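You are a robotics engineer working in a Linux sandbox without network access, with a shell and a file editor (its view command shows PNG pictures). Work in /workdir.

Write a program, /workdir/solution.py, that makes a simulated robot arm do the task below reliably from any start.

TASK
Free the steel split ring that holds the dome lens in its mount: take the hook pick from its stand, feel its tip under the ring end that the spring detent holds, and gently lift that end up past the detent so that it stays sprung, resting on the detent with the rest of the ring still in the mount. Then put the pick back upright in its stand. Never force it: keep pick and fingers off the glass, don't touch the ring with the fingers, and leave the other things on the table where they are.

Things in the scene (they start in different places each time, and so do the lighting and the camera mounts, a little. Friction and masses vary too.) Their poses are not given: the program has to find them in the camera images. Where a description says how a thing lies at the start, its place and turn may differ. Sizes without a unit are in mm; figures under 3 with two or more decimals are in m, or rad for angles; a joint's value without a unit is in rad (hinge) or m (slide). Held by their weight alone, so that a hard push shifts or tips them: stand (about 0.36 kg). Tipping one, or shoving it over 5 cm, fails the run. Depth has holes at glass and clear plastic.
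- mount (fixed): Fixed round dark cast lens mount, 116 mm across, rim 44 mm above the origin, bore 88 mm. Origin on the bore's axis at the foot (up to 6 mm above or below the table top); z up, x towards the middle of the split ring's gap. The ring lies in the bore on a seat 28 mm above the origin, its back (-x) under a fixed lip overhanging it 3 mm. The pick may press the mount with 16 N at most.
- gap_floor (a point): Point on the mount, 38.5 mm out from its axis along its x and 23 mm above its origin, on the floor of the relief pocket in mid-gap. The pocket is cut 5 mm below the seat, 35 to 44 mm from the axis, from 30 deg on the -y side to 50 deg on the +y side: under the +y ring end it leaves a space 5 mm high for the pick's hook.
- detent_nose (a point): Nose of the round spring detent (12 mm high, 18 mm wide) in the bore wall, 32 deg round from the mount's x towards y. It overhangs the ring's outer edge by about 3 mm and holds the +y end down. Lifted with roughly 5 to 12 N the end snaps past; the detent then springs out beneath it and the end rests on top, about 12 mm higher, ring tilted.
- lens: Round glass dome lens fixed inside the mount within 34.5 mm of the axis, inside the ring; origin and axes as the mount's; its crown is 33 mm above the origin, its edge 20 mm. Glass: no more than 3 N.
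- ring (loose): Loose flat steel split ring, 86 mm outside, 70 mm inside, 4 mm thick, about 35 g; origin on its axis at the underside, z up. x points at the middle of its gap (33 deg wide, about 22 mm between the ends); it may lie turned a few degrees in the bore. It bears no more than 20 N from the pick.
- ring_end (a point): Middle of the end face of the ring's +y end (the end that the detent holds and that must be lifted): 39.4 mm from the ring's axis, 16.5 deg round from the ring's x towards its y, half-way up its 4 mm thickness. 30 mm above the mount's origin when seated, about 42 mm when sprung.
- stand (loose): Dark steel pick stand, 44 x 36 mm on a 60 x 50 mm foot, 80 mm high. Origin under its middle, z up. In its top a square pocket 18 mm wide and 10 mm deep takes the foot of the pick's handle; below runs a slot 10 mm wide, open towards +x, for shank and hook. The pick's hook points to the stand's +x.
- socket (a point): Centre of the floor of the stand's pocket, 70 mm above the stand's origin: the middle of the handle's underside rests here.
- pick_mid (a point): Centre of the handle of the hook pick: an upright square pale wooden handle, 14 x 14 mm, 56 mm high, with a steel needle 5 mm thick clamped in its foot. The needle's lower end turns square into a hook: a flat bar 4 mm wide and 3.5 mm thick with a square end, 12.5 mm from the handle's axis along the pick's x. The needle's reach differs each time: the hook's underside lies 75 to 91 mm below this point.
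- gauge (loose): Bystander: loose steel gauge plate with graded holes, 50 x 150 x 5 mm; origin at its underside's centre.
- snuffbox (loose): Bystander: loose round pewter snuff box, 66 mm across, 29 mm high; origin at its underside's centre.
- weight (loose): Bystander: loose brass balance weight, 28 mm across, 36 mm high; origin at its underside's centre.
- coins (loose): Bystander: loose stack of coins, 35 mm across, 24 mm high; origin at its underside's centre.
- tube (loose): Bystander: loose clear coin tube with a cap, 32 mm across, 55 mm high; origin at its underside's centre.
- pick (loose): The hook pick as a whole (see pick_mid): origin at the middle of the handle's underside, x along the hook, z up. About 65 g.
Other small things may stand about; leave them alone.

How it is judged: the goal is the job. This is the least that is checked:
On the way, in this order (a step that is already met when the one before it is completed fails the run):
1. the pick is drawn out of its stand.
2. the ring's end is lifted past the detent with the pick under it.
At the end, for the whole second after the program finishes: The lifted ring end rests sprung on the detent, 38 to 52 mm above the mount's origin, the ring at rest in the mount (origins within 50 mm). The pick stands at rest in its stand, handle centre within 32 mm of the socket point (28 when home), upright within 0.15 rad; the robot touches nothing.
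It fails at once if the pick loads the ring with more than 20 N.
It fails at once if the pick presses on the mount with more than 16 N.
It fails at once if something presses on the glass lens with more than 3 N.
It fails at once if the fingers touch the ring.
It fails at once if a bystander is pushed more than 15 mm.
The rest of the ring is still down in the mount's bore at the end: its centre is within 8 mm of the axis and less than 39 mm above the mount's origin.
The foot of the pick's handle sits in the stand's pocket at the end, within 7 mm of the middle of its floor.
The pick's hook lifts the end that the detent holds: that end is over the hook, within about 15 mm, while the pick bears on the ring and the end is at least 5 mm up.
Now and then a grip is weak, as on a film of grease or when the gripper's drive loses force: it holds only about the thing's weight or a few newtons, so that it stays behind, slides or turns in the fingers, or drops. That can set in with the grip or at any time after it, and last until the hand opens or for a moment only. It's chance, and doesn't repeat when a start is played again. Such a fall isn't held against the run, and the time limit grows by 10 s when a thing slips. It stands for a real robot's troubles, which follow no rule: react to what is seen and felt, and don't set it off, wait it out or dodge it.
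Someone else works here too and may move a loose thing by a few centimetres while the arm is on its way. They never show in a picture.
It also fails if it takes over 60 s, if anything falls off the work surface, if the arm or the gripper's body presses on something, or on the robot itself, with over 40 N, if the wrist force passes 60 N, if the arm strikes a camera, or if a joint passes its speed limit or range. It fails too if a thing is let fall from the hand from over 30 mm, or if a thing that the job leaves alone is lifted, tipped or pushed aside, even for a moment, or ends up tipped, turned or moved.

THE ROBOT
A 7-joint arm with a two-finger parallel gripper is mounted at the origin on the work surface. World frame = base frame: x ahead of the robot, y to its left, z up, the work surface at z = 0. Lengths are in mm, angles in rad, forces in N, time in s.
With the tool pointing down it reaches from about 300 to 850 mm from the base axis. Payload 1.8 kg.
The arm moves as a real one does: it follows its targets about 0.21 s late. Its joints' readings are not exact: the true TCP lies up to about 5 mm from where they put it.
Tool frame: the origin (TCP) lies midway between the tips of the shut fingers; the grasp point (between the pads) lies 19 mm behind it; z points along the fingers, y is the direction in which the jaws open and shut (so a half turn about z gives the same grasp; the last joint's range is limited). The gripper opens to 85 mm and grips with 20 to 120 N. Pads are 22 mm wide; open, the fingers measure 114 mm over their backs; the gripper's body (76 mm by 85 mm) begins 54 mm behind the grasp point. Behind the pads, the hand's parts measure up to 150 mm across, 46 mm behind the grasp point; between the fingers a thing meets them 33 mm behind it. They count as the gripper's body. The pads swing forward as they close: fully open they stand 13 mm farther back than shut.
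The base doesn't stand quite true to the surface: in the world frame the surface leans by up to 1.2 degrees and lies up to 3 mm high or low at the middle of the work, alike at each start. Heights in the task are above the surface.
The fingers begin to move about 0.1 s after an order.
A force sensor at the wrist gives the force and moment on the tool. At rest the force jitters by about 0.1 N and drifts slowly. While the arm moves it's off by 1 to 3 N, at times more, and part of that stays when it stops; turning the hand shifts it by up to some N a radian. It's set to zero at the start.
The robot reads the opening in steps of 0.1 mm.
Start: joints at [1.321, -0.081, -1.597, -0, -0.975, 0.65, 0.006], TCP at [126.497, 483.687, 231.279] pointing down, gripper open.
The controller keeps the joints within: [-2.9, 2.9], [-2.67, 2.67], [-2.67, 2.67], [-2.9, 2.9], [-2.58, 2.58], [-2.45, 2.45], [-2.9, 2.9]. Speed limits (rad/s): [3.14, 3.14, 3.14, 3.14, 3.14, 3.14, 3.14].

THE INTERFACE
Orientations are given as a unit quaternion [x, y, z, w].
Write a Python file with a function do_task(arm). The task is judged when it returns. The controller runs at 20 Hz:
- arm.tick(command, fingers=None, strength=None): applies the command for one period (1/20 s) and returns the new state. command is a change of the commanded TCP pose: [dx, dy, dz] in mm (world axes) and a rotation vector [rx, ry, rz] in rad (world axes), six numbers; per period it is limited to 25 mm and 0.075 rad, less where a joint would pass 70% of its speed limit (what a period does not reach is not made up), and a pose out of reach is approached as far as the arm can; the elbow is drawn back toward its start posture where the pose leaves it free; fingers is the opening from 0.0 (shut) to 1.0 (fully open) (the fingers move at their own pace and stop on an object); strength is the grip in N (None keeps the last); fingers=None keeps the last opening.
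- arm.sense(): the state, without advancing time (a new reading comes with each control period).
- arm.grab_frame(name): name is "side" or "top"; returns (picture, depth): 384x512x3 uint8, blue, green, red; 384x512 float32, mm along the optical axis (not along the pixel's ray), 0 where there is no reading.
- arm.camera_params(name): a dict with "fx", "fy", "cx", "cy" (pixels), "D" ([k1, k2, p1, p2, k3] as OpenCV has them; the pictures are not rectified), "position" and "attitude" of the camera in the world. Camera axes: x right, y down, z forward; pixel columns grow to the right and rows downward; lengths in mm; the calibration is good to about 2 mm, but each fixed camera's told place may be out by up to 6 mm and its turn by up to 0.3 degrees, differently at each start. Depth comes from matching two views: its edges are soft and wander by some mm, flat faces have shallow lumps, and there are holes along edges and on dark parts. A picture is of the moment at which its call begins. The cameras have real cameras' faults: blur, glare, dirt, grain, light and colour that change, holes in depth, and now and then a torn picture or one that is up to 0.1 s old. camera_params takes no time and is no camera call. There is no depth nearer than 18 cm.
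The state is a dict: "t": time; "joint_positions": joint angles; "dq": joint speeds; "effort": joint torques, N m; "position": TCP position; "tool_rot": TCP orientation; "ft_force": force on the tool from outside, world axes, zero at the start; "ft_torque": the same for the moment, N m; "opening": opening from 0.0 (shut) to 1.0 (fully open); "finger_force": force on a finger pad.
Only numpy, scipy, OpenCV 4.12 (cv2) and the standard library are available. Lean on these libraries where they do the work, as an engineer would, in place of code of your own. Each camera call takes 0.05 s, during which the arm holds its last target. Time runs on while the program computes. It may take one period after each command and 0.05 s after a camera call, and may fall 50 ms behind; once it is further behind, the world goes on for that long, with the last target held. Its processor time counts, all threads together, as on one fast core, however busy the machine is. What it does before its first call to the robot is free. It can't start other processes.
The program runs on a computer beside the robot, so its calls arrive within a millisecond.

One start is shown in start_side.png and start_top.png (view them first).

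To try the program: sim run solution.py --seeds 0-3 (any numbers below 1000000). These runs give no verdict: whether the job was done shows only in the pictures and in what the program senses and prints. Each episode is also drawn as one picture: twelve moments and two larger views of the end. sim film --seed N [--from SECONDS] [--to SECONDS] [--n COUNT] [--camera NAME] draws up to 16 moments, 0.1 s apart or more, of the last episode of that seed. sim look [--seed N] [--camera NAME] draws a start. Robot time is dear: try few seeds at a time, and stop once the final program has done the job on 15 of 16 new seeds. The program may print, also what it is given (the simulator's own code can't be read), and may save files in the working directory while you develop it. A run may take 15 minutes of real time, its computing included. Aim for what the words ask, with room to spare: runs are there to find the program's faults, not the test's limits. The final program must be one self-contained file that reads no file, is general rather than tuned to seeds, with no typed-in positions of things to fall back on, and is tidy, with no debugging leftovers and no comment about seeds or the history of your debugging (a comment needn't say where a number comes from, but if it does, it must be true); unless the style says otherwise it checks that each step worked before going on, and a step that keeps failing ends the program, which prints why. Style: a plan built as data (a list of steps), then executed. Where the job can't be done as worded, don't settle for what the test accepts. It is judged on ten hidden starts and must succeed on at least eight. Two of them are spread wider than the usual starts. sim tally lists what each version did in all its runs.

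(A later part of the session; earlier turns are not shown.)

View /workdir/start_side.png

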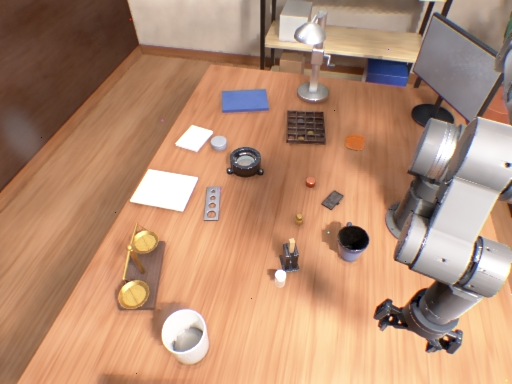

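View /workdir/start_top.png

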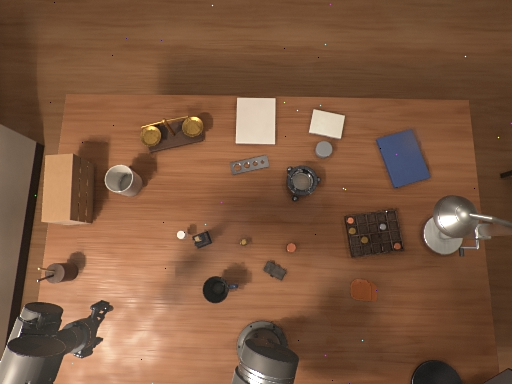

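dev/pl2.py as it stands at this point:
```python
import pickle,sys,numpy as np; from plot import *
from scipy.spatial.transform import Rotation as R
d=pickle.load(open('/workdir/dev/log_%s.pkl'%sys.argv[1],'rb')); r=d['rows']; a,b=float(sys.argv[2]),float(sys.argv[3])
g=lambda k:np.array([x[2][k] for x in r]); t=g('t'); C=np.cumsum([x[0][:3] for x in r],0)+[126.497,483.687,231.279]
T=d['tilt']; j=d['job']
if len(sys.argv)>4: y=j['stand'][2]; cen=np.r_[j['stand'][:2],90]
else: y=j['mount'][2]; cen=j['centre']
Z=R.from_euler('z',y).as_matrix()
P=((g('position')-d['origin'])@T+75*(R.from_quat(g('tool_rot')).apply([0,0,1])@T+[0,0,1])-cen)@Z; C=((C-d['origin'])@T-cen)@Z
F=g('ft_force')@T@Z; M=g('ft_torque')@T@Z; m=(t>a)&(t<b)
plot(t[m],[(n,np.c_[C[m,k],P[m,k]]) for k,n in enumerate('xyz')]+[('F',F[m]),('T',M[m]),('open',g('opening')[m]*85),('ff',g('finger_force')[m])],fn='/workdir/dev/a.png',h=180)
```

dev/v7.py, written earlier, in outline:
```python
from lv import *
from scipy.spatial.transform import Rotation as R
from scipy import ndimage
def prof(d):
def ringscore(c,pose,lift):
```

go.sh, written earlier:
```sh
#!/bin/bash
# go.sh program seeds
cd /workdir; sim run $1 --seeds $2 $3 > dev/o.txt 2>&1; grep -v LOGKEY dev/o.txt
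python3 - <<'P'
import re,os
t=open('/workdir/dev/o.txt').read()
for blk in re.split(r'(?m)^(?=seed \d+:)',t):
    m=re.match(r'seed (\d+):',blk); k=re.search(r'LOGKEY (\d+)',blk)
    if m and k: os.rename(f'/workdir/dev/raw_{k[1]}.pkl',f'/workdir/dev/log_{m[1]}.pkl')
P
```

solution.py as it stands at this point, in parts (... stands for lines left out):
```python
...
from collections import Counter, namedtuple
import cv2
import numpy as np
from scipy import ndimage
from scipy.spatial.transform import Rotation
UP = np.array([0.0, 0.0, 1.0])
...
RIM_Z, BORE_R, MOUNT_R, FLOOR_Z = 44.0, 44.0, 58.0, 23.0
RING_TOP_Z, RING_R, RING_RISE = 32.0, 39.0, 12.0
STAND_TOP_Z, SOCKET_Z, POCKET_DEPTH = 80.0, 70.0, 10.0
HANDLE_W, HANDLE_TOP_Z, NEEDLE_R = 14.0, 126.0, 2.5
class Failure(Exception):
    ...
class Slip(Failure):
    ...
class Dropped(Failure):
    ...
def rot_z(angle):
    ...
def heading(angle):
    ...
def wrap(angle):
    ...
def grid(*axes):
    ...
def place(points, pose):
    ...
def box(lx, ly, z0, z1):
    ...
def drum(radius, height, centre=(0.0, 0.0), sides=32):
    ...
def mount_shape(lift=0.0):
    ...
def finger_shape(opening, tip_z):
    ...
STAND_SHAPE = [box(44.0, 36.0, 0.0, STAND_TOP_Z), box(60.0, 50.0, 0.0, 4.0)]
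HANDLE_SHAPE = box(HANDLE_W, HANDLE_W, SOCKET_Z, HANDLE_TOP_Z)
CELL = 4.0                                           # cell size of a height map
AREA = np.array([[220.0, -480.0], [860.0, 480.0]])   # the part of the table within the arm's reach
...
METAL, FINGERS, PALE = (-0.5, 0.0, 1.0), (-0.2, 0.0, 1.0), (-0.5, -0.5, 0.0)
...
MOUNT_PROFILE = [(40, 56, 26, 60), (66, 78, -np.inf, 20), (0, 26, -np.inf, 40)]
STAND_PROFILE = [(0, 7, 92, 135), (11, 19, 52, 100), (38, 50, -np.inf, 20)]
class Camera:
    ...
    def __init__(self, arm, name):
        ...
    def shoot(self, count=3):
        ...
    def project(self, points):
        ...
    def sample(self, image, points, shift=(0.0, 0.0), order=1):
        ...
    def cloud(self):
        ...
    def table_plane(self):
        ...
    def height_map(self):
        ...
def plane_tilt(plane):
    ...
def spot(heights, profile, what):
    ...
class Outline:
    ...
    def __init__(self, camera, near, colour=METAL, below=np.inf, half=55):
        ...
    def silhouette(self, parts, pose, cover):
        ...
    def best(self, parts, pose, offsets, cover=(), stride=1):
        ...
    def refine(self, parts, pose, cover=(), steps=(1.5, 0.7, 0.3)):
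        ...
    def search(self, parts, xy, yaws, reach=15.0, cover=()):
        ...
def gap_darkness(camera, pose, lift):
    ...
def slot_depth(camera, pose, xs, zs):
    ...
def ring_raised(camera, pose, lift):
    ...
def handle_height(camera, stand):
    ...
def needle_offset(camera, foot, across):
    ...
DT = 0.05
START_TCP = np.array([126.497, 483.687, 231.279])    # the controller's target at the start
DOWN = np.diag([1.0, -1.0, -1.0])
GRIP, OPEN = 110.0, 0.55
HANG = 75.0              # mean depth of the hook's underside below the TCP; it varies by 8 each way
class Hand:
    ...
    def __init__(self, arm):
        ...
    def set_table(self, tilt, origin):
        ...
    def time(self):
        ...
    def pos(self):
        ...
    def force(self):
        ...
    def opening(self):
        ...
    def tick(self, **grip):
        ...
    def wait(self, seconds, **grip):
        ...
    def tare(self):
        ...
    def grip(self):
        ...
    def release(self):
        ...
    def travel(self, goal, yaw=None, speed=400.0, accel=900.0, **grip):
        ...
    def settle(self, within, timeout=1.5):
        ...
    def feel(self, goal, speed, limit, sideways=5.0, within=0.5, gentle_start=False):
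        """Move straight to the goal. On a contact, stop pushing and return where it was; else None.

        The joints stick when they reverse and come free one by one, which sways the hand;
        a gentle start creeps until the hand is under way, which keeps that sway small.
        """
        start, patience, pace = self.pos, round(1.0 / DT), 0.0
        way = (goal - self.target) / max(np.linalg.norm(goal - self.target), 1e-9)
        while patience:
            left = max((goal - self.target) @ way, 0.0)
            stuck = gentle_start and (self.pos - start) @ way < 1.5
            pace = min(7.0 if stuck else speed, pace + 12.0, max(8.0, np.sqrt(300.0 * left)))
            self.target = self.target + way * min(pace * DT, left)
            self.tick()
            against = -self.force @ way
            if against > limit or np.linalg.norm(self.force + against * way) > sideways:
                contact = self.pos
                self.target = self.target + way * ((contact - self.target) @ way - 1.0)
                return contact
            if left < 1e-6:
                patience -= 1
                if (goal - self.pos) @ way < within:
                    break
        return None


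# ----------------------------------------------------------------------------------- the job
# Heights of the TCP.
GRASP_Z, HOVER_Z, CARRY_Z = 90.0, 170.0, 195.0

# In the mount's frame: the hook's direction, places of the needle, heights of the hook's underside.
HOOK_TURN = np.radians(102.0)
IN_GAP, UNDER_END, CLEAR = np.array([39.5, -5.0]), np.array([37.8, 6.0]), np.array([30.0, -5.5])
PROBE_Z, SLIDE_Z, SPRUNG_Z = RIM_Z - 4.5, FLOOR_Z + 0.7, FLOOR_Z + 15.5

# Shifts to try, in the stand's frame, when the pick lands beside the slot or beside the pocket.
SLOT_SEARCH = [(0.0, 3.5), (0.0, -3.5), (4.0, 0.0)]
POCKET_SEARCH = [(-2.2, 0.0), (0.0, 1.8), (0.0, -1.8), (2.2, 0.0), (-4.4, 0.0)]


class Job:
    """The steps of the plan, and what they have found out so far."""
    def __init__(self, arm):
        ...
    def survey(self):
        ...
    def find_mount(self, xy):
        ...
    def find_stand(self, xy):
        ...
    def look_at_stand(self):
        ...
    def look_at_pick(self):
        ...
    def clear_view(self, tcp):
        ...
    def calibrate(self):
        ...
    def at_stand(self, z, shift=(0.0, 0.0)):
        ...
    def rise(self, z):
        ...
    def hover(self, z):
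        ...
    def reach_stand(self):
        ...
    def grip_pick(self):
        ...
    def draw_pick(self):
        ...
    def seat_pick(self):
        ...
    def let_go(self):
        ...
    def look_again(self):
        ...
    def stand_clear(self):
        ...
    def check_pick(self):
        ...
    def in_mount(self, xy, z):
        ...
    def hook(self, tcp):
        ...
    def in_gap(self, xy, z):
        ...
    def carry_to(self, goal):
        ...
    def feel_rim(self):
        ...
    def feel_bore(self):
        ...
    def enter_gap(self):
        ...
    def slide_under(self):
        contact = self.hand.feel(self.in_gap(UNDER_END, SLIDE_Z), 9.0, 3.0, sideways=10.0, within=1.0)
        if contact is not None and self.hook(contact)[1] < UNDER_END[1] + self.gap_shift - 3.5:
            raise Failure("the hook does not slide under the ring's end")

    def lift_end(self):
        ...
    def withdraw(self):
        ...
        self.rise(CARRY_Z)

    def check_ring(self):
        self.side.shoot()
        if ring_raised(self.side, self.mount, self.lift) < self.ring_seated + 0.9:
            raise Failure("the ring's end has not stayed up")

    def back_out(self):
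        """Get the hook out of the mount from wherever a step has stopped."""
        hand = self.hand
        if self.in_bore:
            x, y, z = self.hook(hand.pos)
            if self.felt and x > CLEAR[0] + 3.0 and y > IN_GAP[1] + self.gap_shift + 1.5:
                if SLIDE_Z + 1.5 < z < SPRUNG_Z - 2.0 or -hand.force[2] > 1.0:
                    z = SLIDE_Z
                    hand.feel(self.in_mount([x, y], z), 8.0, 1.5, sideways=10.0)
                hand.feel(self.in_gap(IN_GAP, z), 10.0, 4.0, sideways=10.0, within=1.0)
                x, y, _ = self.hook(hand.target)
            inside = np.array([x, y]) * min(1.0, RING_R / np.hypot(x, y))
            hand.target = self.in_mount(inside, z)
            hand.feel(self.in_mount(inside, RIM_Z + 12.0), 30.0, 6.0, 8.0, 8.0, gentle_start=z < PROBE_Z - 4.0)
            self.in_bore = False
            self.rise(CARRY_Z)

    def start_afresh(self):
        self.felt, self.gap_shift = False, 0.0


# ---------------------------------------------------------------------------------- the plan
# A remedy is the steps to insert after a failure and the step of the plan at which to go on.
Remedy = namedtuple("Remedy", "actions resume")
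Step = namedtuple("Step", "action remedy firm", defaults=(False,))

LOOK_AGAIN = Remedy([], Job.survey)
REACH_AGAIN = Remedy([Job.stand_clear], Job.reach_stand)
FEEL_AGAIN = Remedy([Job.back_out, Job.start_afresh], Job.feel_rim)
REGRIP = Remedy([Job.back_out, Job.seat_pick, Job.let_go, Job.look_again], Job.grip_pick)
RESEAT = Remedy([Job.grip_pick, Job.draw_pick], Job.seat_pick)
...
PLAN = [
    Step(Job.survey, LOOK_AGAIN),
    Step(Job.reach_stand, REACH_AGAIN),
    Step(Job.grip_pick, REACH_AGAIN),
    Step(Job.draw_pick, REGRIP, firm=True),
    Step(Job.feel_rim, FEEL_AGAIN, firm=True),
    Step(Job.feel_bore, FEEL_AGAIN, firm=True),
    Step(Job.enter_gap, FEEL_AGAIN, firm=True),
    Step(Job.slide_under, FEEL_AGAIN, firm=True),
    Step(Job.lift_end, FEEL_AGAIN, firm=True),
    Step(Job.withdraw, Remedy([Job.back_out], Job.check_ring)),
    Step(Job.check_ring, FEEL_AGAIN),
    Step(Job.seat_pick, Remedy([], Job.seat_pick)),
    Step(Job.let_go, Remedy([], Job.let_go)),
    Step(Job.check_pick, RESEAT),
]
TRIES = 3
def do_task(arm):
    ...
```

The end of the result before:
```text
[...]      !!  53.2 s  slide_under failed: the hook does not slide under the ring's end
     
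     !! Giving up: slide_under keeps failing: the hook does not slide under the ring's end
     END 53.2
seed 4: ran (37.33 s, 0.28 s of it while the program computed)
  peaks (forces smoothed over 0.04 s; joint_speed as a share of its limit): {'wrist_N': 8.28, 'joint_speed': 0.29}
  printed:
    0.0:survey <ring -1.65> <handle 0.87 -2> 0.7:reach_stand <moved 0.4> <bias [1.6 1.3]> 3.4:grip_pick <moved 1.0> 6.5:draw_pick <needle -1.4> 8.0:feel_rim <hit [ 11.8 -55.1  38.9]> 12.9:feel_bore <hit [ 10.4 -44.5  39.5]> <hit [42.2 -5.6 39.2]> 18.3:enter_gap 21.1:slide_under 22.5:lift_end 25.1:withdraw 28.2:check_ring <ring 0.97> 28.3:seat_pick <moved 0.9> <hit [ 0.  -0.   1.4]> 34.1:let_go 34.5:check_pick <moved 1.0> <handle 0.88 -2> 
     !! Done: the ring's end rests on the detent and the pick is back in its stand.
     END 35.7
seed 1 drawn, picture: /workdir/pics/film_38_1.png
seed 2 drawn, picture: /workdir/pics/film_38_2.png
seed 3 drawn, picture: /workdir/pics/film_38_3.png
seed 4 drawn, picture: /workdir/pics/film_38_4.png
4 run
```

```bash
cd /workdir/dev; python3 pl2.py 3 18.5 26; cp a.png b.png; python3 pl2.py 4 12 28.2
```

View /workdir/dev/b.png

View /workdir/dev/a.png

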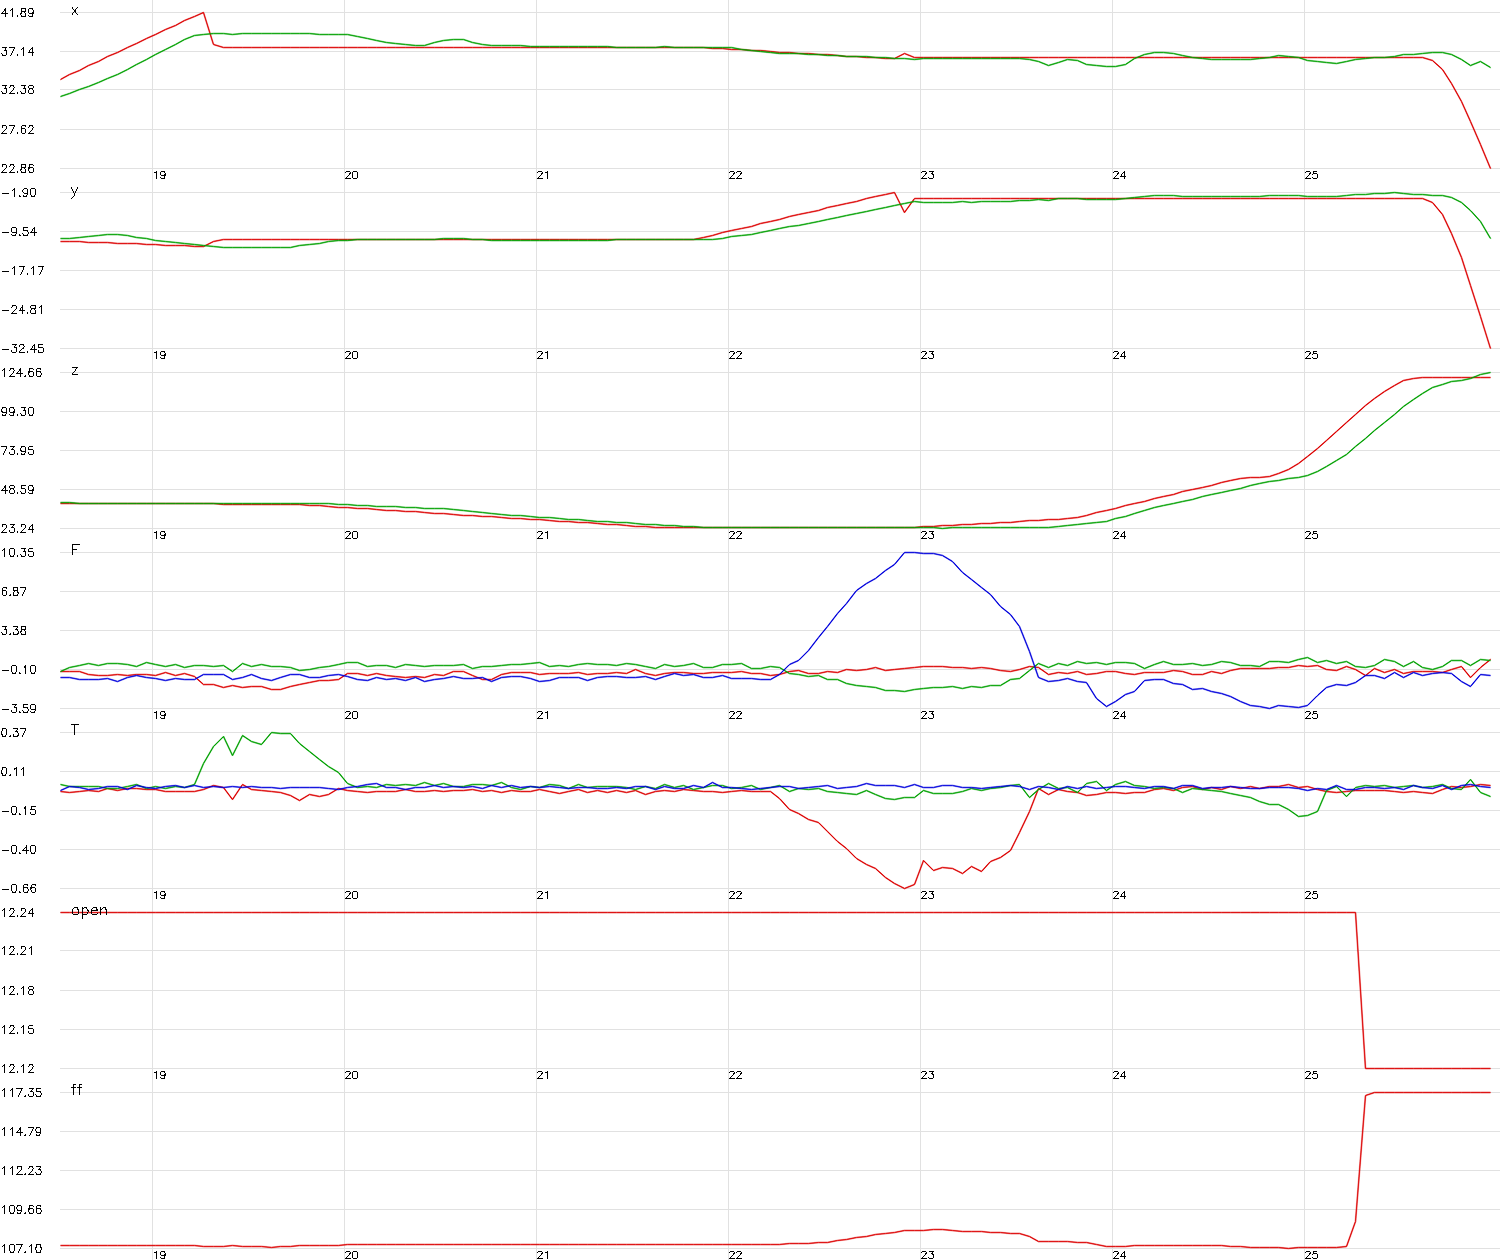

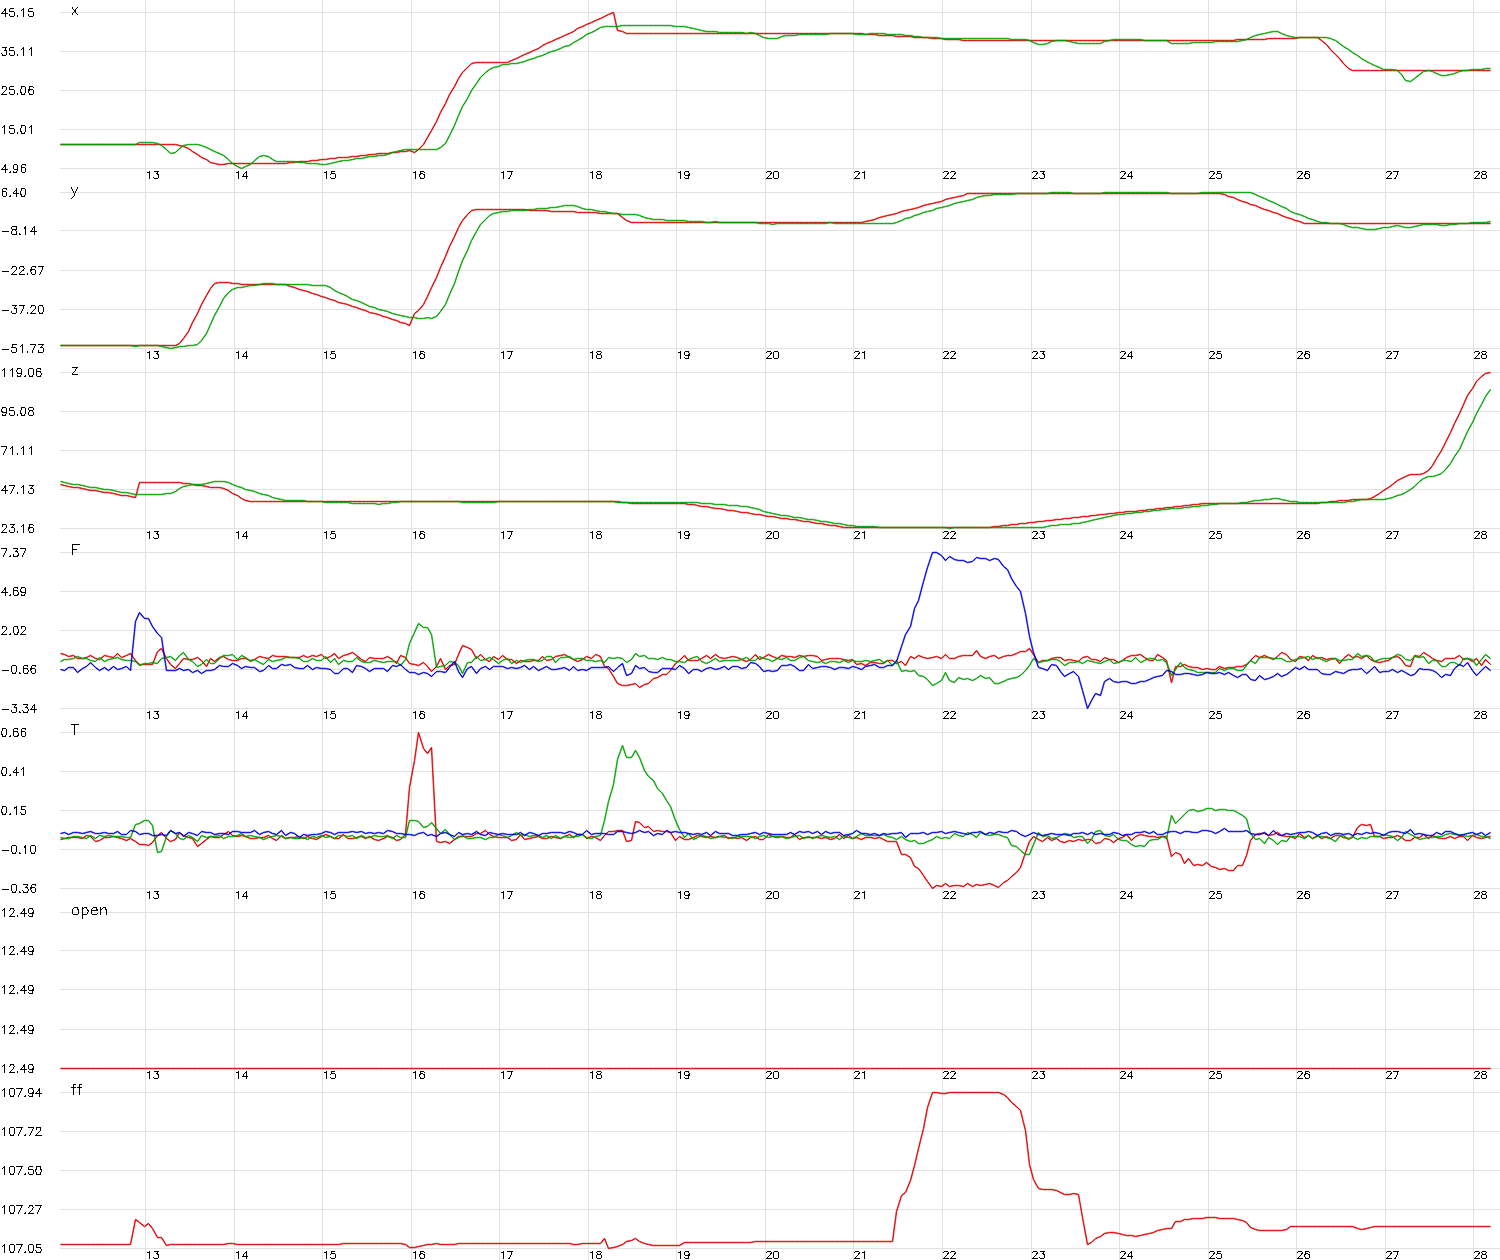

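```bash
cd /workdir; python3 - <<'E'
s=open('solution.py').read()
def rep(a,b):
    global s
    assert s.count(a)==1,(s.count(a),a); s=s.replace(a,b)
rep('''                if (goal - self.pos) @ way < within:
                    break
        return None
''','''                if (goal - self.pos) @ way < within:
                    break
        return None

    def glide(self, goal, speed):
        """Move level to the goal just above a floor, yielding to it; return the distance left."""
        start, give = self.target, 0.0
        length = max(np.linalg.norm((goal - start)[:2]), 1e-9)
        way = np.r_[(goal - start)[:2] / length, 0.0]
        for k in range(1, round((length / speed + 1.2) / DT)):
            give += 0.5 * (np.clip(0.7 * (self.force[2] - 0.7), 0.0, 4.0) - give)
            self.target = goal + way * min(k * speed * DT - length, 0.0) + give * UP
            self.tick()
            left = (goal - self.pos) @ way
            if -self.force @ way > 3.0 or np.linalg.norm(self.force) > 11.0:
                self.target = self.pos + give * UP
                break
            if left < 1.0 and k * speed * DT >= length:
                break
        return left
''')
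rep('''        contact = self.hand.feel(self.in_gap(UNDER_END, SLIDE_Z), 9.0, 3.0, sideways=10.0, within=1.0)
        if contact is not None and self.hook(contact)[1] < UNDER_END[1] + self.gap_shift - 3.5:
''','''        if self.hand.glide(self.in_gap(UNDER_END, SLIDE_Z), 7.0) > 3.0:
''')
rep("np.array([37.8, 6.0])","np.array([37.9, 5.5])")
a=s.index("    def back_out(self):"); b=s.index("    def start_afresh")
s=s[:a]+'''    def back_out(self):
        """Get the hook out of the mount from wherever a step has stopped, without lifting the ring."""
        hand = self.hand
        if not self.in_bore:
            return
        x, y, z = self.hook(hand.pos)
        if self.felt and x > CLEAR[0] + 3.0 and y > IN_GAP[1] + self.gap_shift + 1.5:
            if z < SPRUNG_Z - 2.0 or -hand.force[2] > 1.0:
                if z > SLIDE_Z + 1.0:
                    hand.feel(self.in_mount([x, y], SLIDE_Z), 8.0, 1.5)
                z = SLIDE_Z
            if hand.glide(self.in_gap(IN_GAP, z), 8.0) > 2.0:
                raise Failure("the hook does not come out from under the ring")
            x, y, _ = self.hook(hand.target)
        off_wall = np.array([x, y]) * min(1.0, RING_R / np.hypot(x, y))
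        hand.target = self.in_mount(off_wall, z)
        if hand.feel(self.in_mount(off_wall, RIM_Z + 12.0), 25.0, 2.0, 12.0, 8.0, gentle_start=True) is not None:
            raise Failure("the hook is caught in the mount")
        self.in_bore = False
        self.rise(CARRY_Z)

'''+s[b:]
open('solution.py','w').write(s)
E
cat > dev/st.py <<'E'
from v7 import *
def gapang(c,pose,lift,rise):
    a=np.radians(np.arange(-45,45.1,.5)); g=np.mean([c.sample(c.picture.mean(2),S.place(np.c_[r*np.cos(a),r*np.sin(a),0*a+32+lift+rise],pose)) for r in(37.5,39,40.5)],0)
    g=np.log(g+5); k=np.r_[np.ones(10),-np.ones(10),np.zeros(46),-np.ones(10),np.ones(10)]; s=np.convolve(g,k,'same'); m=abs(a)<.2
    return np.degrees(a[m][s[m].argmax()])
def rise(c,pose,lift):
    a=np.radians(np.arange(-100,-24,3)); o=[]; R_=np.arange(-4,20,.5)
    for r in R_: o.append(c.sample(c.picture.mean(2),S.place(np.c_[39*np.cos(a),39*np.sin(a),32+lift+r*(1+np.cos(a))/1.96],pose)).mean())
    return R_[np.argmax(o)]
for s in sys.argv[1:]:
    d=load(s); j=d['job']
    if 'centre' not in j: continue
    t,P,F=prof(d); m=(np.hypot(P[:,0],P[:,1])<62)&(P[:,2]<60)
    low=m&(P[:,2]<30)
    if not low.any(): print(s,'never low'); continue
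    f0=np.median(F[m],0); G=F-f0; i=np.where(low)[0]
    r=np.hypot(P[low,0],P[low,1]); sl=low&(P[:,1]>-2.5)&(P[:,1]<2)
    T=[g for g in d['G'] if g[0]=='top']; Sd=[g for g in d['G'] if g[0]=='side']; pt=[]
    c=cam(d,T[0]); pose=S.Outline(c,[*j['mount'][:2],30]).search(S.mount_shape(j['lift']),j['mount'][:2],[j['mount'][2]],20)[1]; pose[2]=j['mount'][2]
    ga=[gapang(c,pose,j['lift'],0),gapang(cam(d,T[-1]),pose,j['lift'],12)]
    print(s,'maxF %.1f floor %.1f lift %.1f'%(np.linalg.norm(G[m],axis=1).max(),G[low,2].max(),-G[m,2].min()),'r %.1f..%.1f'%(r.min(),r.max()),'z@entry %.1f..%.1f'%(P[sl,2].min(),P[sl,2].max()) if sl.any() else '','zmax %.1f'%P[m&(P[:,1]>0)&(P[:,0]>33)&(P[:,2]<50),2].max(),'gap deg %.1f -> %.1f'%tuple(ga),'rise %.1f -> %.1f'%(rise(cam(d,Sd[0]),j['mount'],j['lift']),rise(cam(d,Sd[-1]),j['mount'],j['lift'])))
E
dev/go.sh dev/run.py 3-8; cd dev; python3 st.py 1 2 3 4 5 6 7 8
```

```text
seed 3: ran (42.33 s, 0.38 s of it while the program computed)
  peaks (forces smoothed over 0.04 s; joint_speed as a share of its limit): {'wrist_N': 7.16, 'joint_speed': 0.34}
  printed:
    0.0:survey <ring -1.79> <handle 0.90 -2> 0.8:reach_stand <moved 0.3> <bias [ 2.4 -0.2]> <moved 0.0> <handle 0.89 -2> 5.1:grip_pick <moved 0.6> 8.0:draw_pick 
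     !!   8.2 s  draw_pick failed: the grip has gone weak
     8.2:back_out 8.2:seat_pick 9.6:let_go 10.0:look_again <moved 0.3> <handle 0.92 -2> 10.1:grip_pick <moved 0.5> 11.5:draw_pick <needle 2.2> 13.0:feel_rim <hit [ 12.  -54.7  38.2]> 18.2:feel_bore <hit [  8.4 -40.   38.8]> <hit [41.4 -5.7 39.2]> 23.1:enter_gap 25.6:slide_under 27.2:lift_end 29.8:withdraw 32.8:check_ring <ring 0.55> 33.0:seat_pick <moved 0.7> <hit [-0.  -0.1  1.2]> 39.0:let_go 39.4:check_pick <moved 0.3> <handle 0.90 0> 
     !! Done: the ring's end rests on the detent and the pick is back in its stand.
     END 40.6
    WEAK at [[ 8.2 10.5 13.8]]
seed 4: stopped at 48.78 s: the program stopped with an error, or used up its computing time (48.78 s, 0.33 s of it while the program computed)
  peaks (forces smoothed over 0.04 s; joint_speed as a share of its limit): {'wrist_N': 15.19, 'joint_speed': 0.29}
  printed:
    Traceback (most recent call last):
      File "/workdir/dev/run.py", line 35, in do_task
        arm.save(job={k:v for k,v in vars(j).items() if isinstance(v,(np.ndarray,float,tuple)) and k!='backdrop'},tilt=j.hand.tilt,origin=j.hand.origin,cam={c.name:(c.pos,c.rot) for c in (j.side,j.top)})
        ~~~~~~~~^^^^^^^^^^^^^^^^^^^^^^^^^^^^^^^^^^^^^^^^^^^^^^^^^^^^^^^^^^^^^^^^^^^^^^^^^^^^^^^^^^^^^^^^^^^^^^^^^^^^^^^^^^^^^^^^^^^^^^^^^^^^^^^^^^^^^^^^^^^^^^^^^^^^^^^^^^^^^^^^^^^^^^^^^^^^^^^^^^^^^^^^^^^
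      File "/workdir/dev/logarm.py", line 12, in save
        pickle.dump(dict(rows=s.rows,frames=s.frames,marks=s.marks,cams={n:s.a.camera_params(n) for n in('side','top')},**kw),open('/workdir/dev/raw_%d.pkl'%k,'wb'))
        ~~~~~~~~~~~^^^^^^^^^^^^^^^^^^^^^^^^^^^^^^^^^^^^^^^^^^^^^^^^^^^^^^^^^^^^^^^^^^^^^^^^^^^^^^^^^^^^^^^^^^^^^^^^^^^^^^^^^^^^^^^^^^^^^^^^^^^^^^^^^^^^^^^^^^^^^^^^^^
    OSError: [Errno 27] File too large
    0.0:survey <ring -1.65> <handle 0.87 -2> 0.7:reach_stand <moved 0.3> <bias [1.6 1.4]> 3.4:grip_pick <moved 1.2> 6.5:draw_pick 
     !!   6.6 s  draw_pick failed: the grip has gone weak
     6.6:back_out 6.6:seat_pick <hit [3.2 0.9 1.1]> 7.6:let_go 8.0:look_again <moved 9.1> <handle 0.90 -2> 8.2:grip_pick <moved 1.9> 11.0:draw_pick <needle -2.2> 12.5:feel_rim 
     !!  12.5 s  feel_rim failed: the grip has gone weak
     12.5:back_out 12.5:seat_pick <moved 0.7> <hit [ 0.1 -0.2  3.8]> 16.9:let_go 17.3:look_again <moved 1.0> <handle 0.87 -2> 17.5:grip_pick <moved 0.3> 19.6:draw_pick <needle 0.8> 21.1:feel_rim <hit [ 11.8 -55.2  39. ]> 26.0:feel_bore <hit [ 10.2 -43.6  39.3]> <hit [41.6 -5.5 39.2]> 31.3:enter_gap 34.0:slide_under 35.6:lift_end 38.2:withdraw 41.2:check_ring <ring 1.16> 41.3:seat_pick <moved 0.7> <hit [ 0.  -0.   1.5]> 46.9:let_go 47.3:check_pick <moved 0.8> <handle 0.88 -2> 
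     !! Done: the ring's end rests on the detent and the pick is back in its stand.
     END 48.5
    WEAK at [[ 6.6 44.3 13.3]
     [12.5  4.6 13.8]]
seed 5: ran (36.49 s, 0.34 s of it while the program computed)
  peaks (forces smoothed over 0.04 s; joint_speed as a share of its limit): {'wrist_N': 8.21, 'joint_speed': 0.26}
  printed:
    0.0:survey <ring -1.80> <handle 0.33 0> 0.8:reach_stand <moved 0.0> <bias [3.1 3.1]> 4.2:grip_pick <moved 0.5> 7.2:draw_pick <needle 0.2> 8.8:feel_rim <hit [ 11.6 -54.7  47.5]> 12.8:feel_bore <hit [  9.9 -41.   39.5]> <hit [43.3 -5.9 39.3]> 17.9:enter_gap 20.0:slide_under 21.6:lift_end 24.2:withdraw 27.2:check_ring <ring 1.09> 27.4:seat_pick <moved 0.3> <hit [ 0.4 -0.1  1. ]> 33.2:let_go 33.6:check_pick <moved 0.3> <handle 0.33 -2> 
     !! Done: the ring's end rests on the detent and the pick is back in its stand.
     END 34.8
seed 6: stopped at 60.00 s: out of time (60.0 s, 0.26 s of it while the program computed)
  peaks (forces smoothed over 0.04 s; joint_speed as a share of its limit): {'wrist_N': 4.24, 'joint_speed': 0.38}
  printed:
    0.0:survey <ring -1.77> <handle 0.92 -2> 0.8:reach_stand <moved 0.0> <bias [2.  0.1]> 5.7:grip_pick <moved 0.4> 8.8:draw_pick <needle -0.4> 10.3:feel_rim <hit [ 11.7 -55.1  50.4]> 17.9:feel_bore <hit [  5.7 -34.5  37. ]> <hit [39.5 -4.9 39.2]> 22.1:enter_gap 24.8:slide_under 26.4:lift_end 
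     !!  29.0 s  lift_end failed: the hook did not catch the ring's end
     29.0:back_out 32.6:start_afresh 32.6:feel_rim <hit [ 11.8 -54.9  50.4]> 35.7:feel_bore <hit [  5.7 -34.6  37. ]> <hit [39.3 -5.1 39.3]> 39.9:enter_gap <hit [39.3 -4.8 31.8]> <hit [39.2 -7.9 31.9]> <hit [39.9 -2.  31.6]> 
     !!  46.3 s  enter_gap failed: the hook does not go into the ring's gap
     46.3:back_out 48.1:start_afresh 48.1:feel_rim <hit [ 11.7 -55.   50.4]> 51.3:feel_bore <hit [  5.7 -34.5  37. ]> <hit [39.5 -4.9 39.2]> 55.5:enter_gap <hit [38.5 -4.9 32. ]> <hit [39.2 -8.1 31.9]>
seed 7: ran (36.48 s, 0.23 s of it while the program computed)
  peaks (forces smoothed over 0.04 s; joint_speed as a share of its limit): {'wrist_N': 7.11, 'joint_speed': 0.39}
  printed:
    0.0:survey <ring -1.84> <handle 0.70 0> 0.7:reach_stand <moved 0.0> <bias [-2.7  0.4]> 4.1:grip_pick <moved 0.0> 7.1:draw_pick <needle 0.2> 8.6:feel_rim <hit [ 12.1 -54.7  48.1]> 12.6:feel_bore <hit [  9.9 -41.5  39.5]> <hit [45.6 -6.  39.4]> 18.0:enter_gap 20.2:slide_under 21.8:lift_end 24.4:withdraw 27.3:check_ring <ring 0.95> 27.5:seat_pick <moved 0.0> <hit [ 0.3 -0.2  1.1]> 33.3:let_go 33.7:check_pick <moved 0.0> <handle 0.71 -6> 
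     !! Done: the ring's end rests on the detent and the pick is back in its stand.
     END 34.9
seed 8: ran (40.95 s, 0.2 s of it while the program computed)
  peaks (forces smoothed over 0.04 s; joint_speed as a share of its limit): {'wrist_N': 6.58, 'joint_speed': 0.37}
  printed:
    0.0:survey <ring -1.75> <handle 0.82 2> 0.7:reach_stand <moved 0.0> <bias [4.9 2.1]> 3.5:grip_pick <moved 0.8> 6.6:draw_pick 
     !!   6.8 s  draw_pick failed: the grip has gone weak
     6.8:back_out 6.8:seat_pick <hit [1.2 0.2 0.3]> 7.9:let_go 8.3:look_again <moved 0.3> <handle 0.88 0> 8.4:grip_pick <moved 1.2> 10.7:draw_pick <needle 0.0> 12.2:feel_rim <hit [ 11.6 -54.9  50.1]> 15.9:feel_bore <hit [  8.6 -42.6  39.3]> <hit [42.8 -5.3 39.3]> 21.1:enter_gap 23.8:slide_under 25.4:lift_end 27.9:withdraw 30.9:check_ring <ring 0.98> 31.1:seat_pick <moved 1.5> <hit [0.3 0.  1.1]> 37.8:let_go 38.1:check_pick <moved 0.0> <handle 0.76 2> 
     !! Done: the ring's end rests on the detent and the pick is back in its stand.
     END 39.4
    WEAK at [[ 6.8 31.  13.5]]
seed 3 drawn, picture: /workdir/pics/film_44_3.png
seed 4 drawn, picture: /workdir/pics/film_44_4.png
seed 5 drawn, picture: /workdir/pics/film_44_5.png
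seed 6 drawn, picture: /workdir/pics/film_44_6.png
seed 7 drawn, picture: /workdir/pics/film_44_7.png
seed 8 drawn, picture: /workdir/pics/film_44_8.png
6 run
1 maxF 6.9 floor 5.3 lift 2.8 r 36.3..40.0 z@entry 23.0..23.0 zmax 39.9 gap deg -2.0 -> -11.0 rise -4.0 -> 12.0
2 maxF 5.8 floor 3.3 lift 2.1 r 37.6..39.9 z@entry 23.0..23.3 zmax 40.4 gap deg -1.0 -> 0.0 rise -4.0 -> 8.0
3 maxF 8.1 floor 3.9 lift 2.7 r 37.7..39.9 z@entry 23.3..24.1 zmax 40.8 gap deg 1.5 -> 2.5 rise -4.0 -> 8.0
Traceback (most recent call last):
  File "/workdir/dev/st.py", line 11, in <module>
    d=load(s); j=d['job']
  File "/workdir/dev/lv.py", line 9, in load
    d=pickle.load(open('/workdir/dev/log_%s.pkl'%seed,'rb')); G=[]
_pickle.UnpicklingError: pickle data was truncated
```

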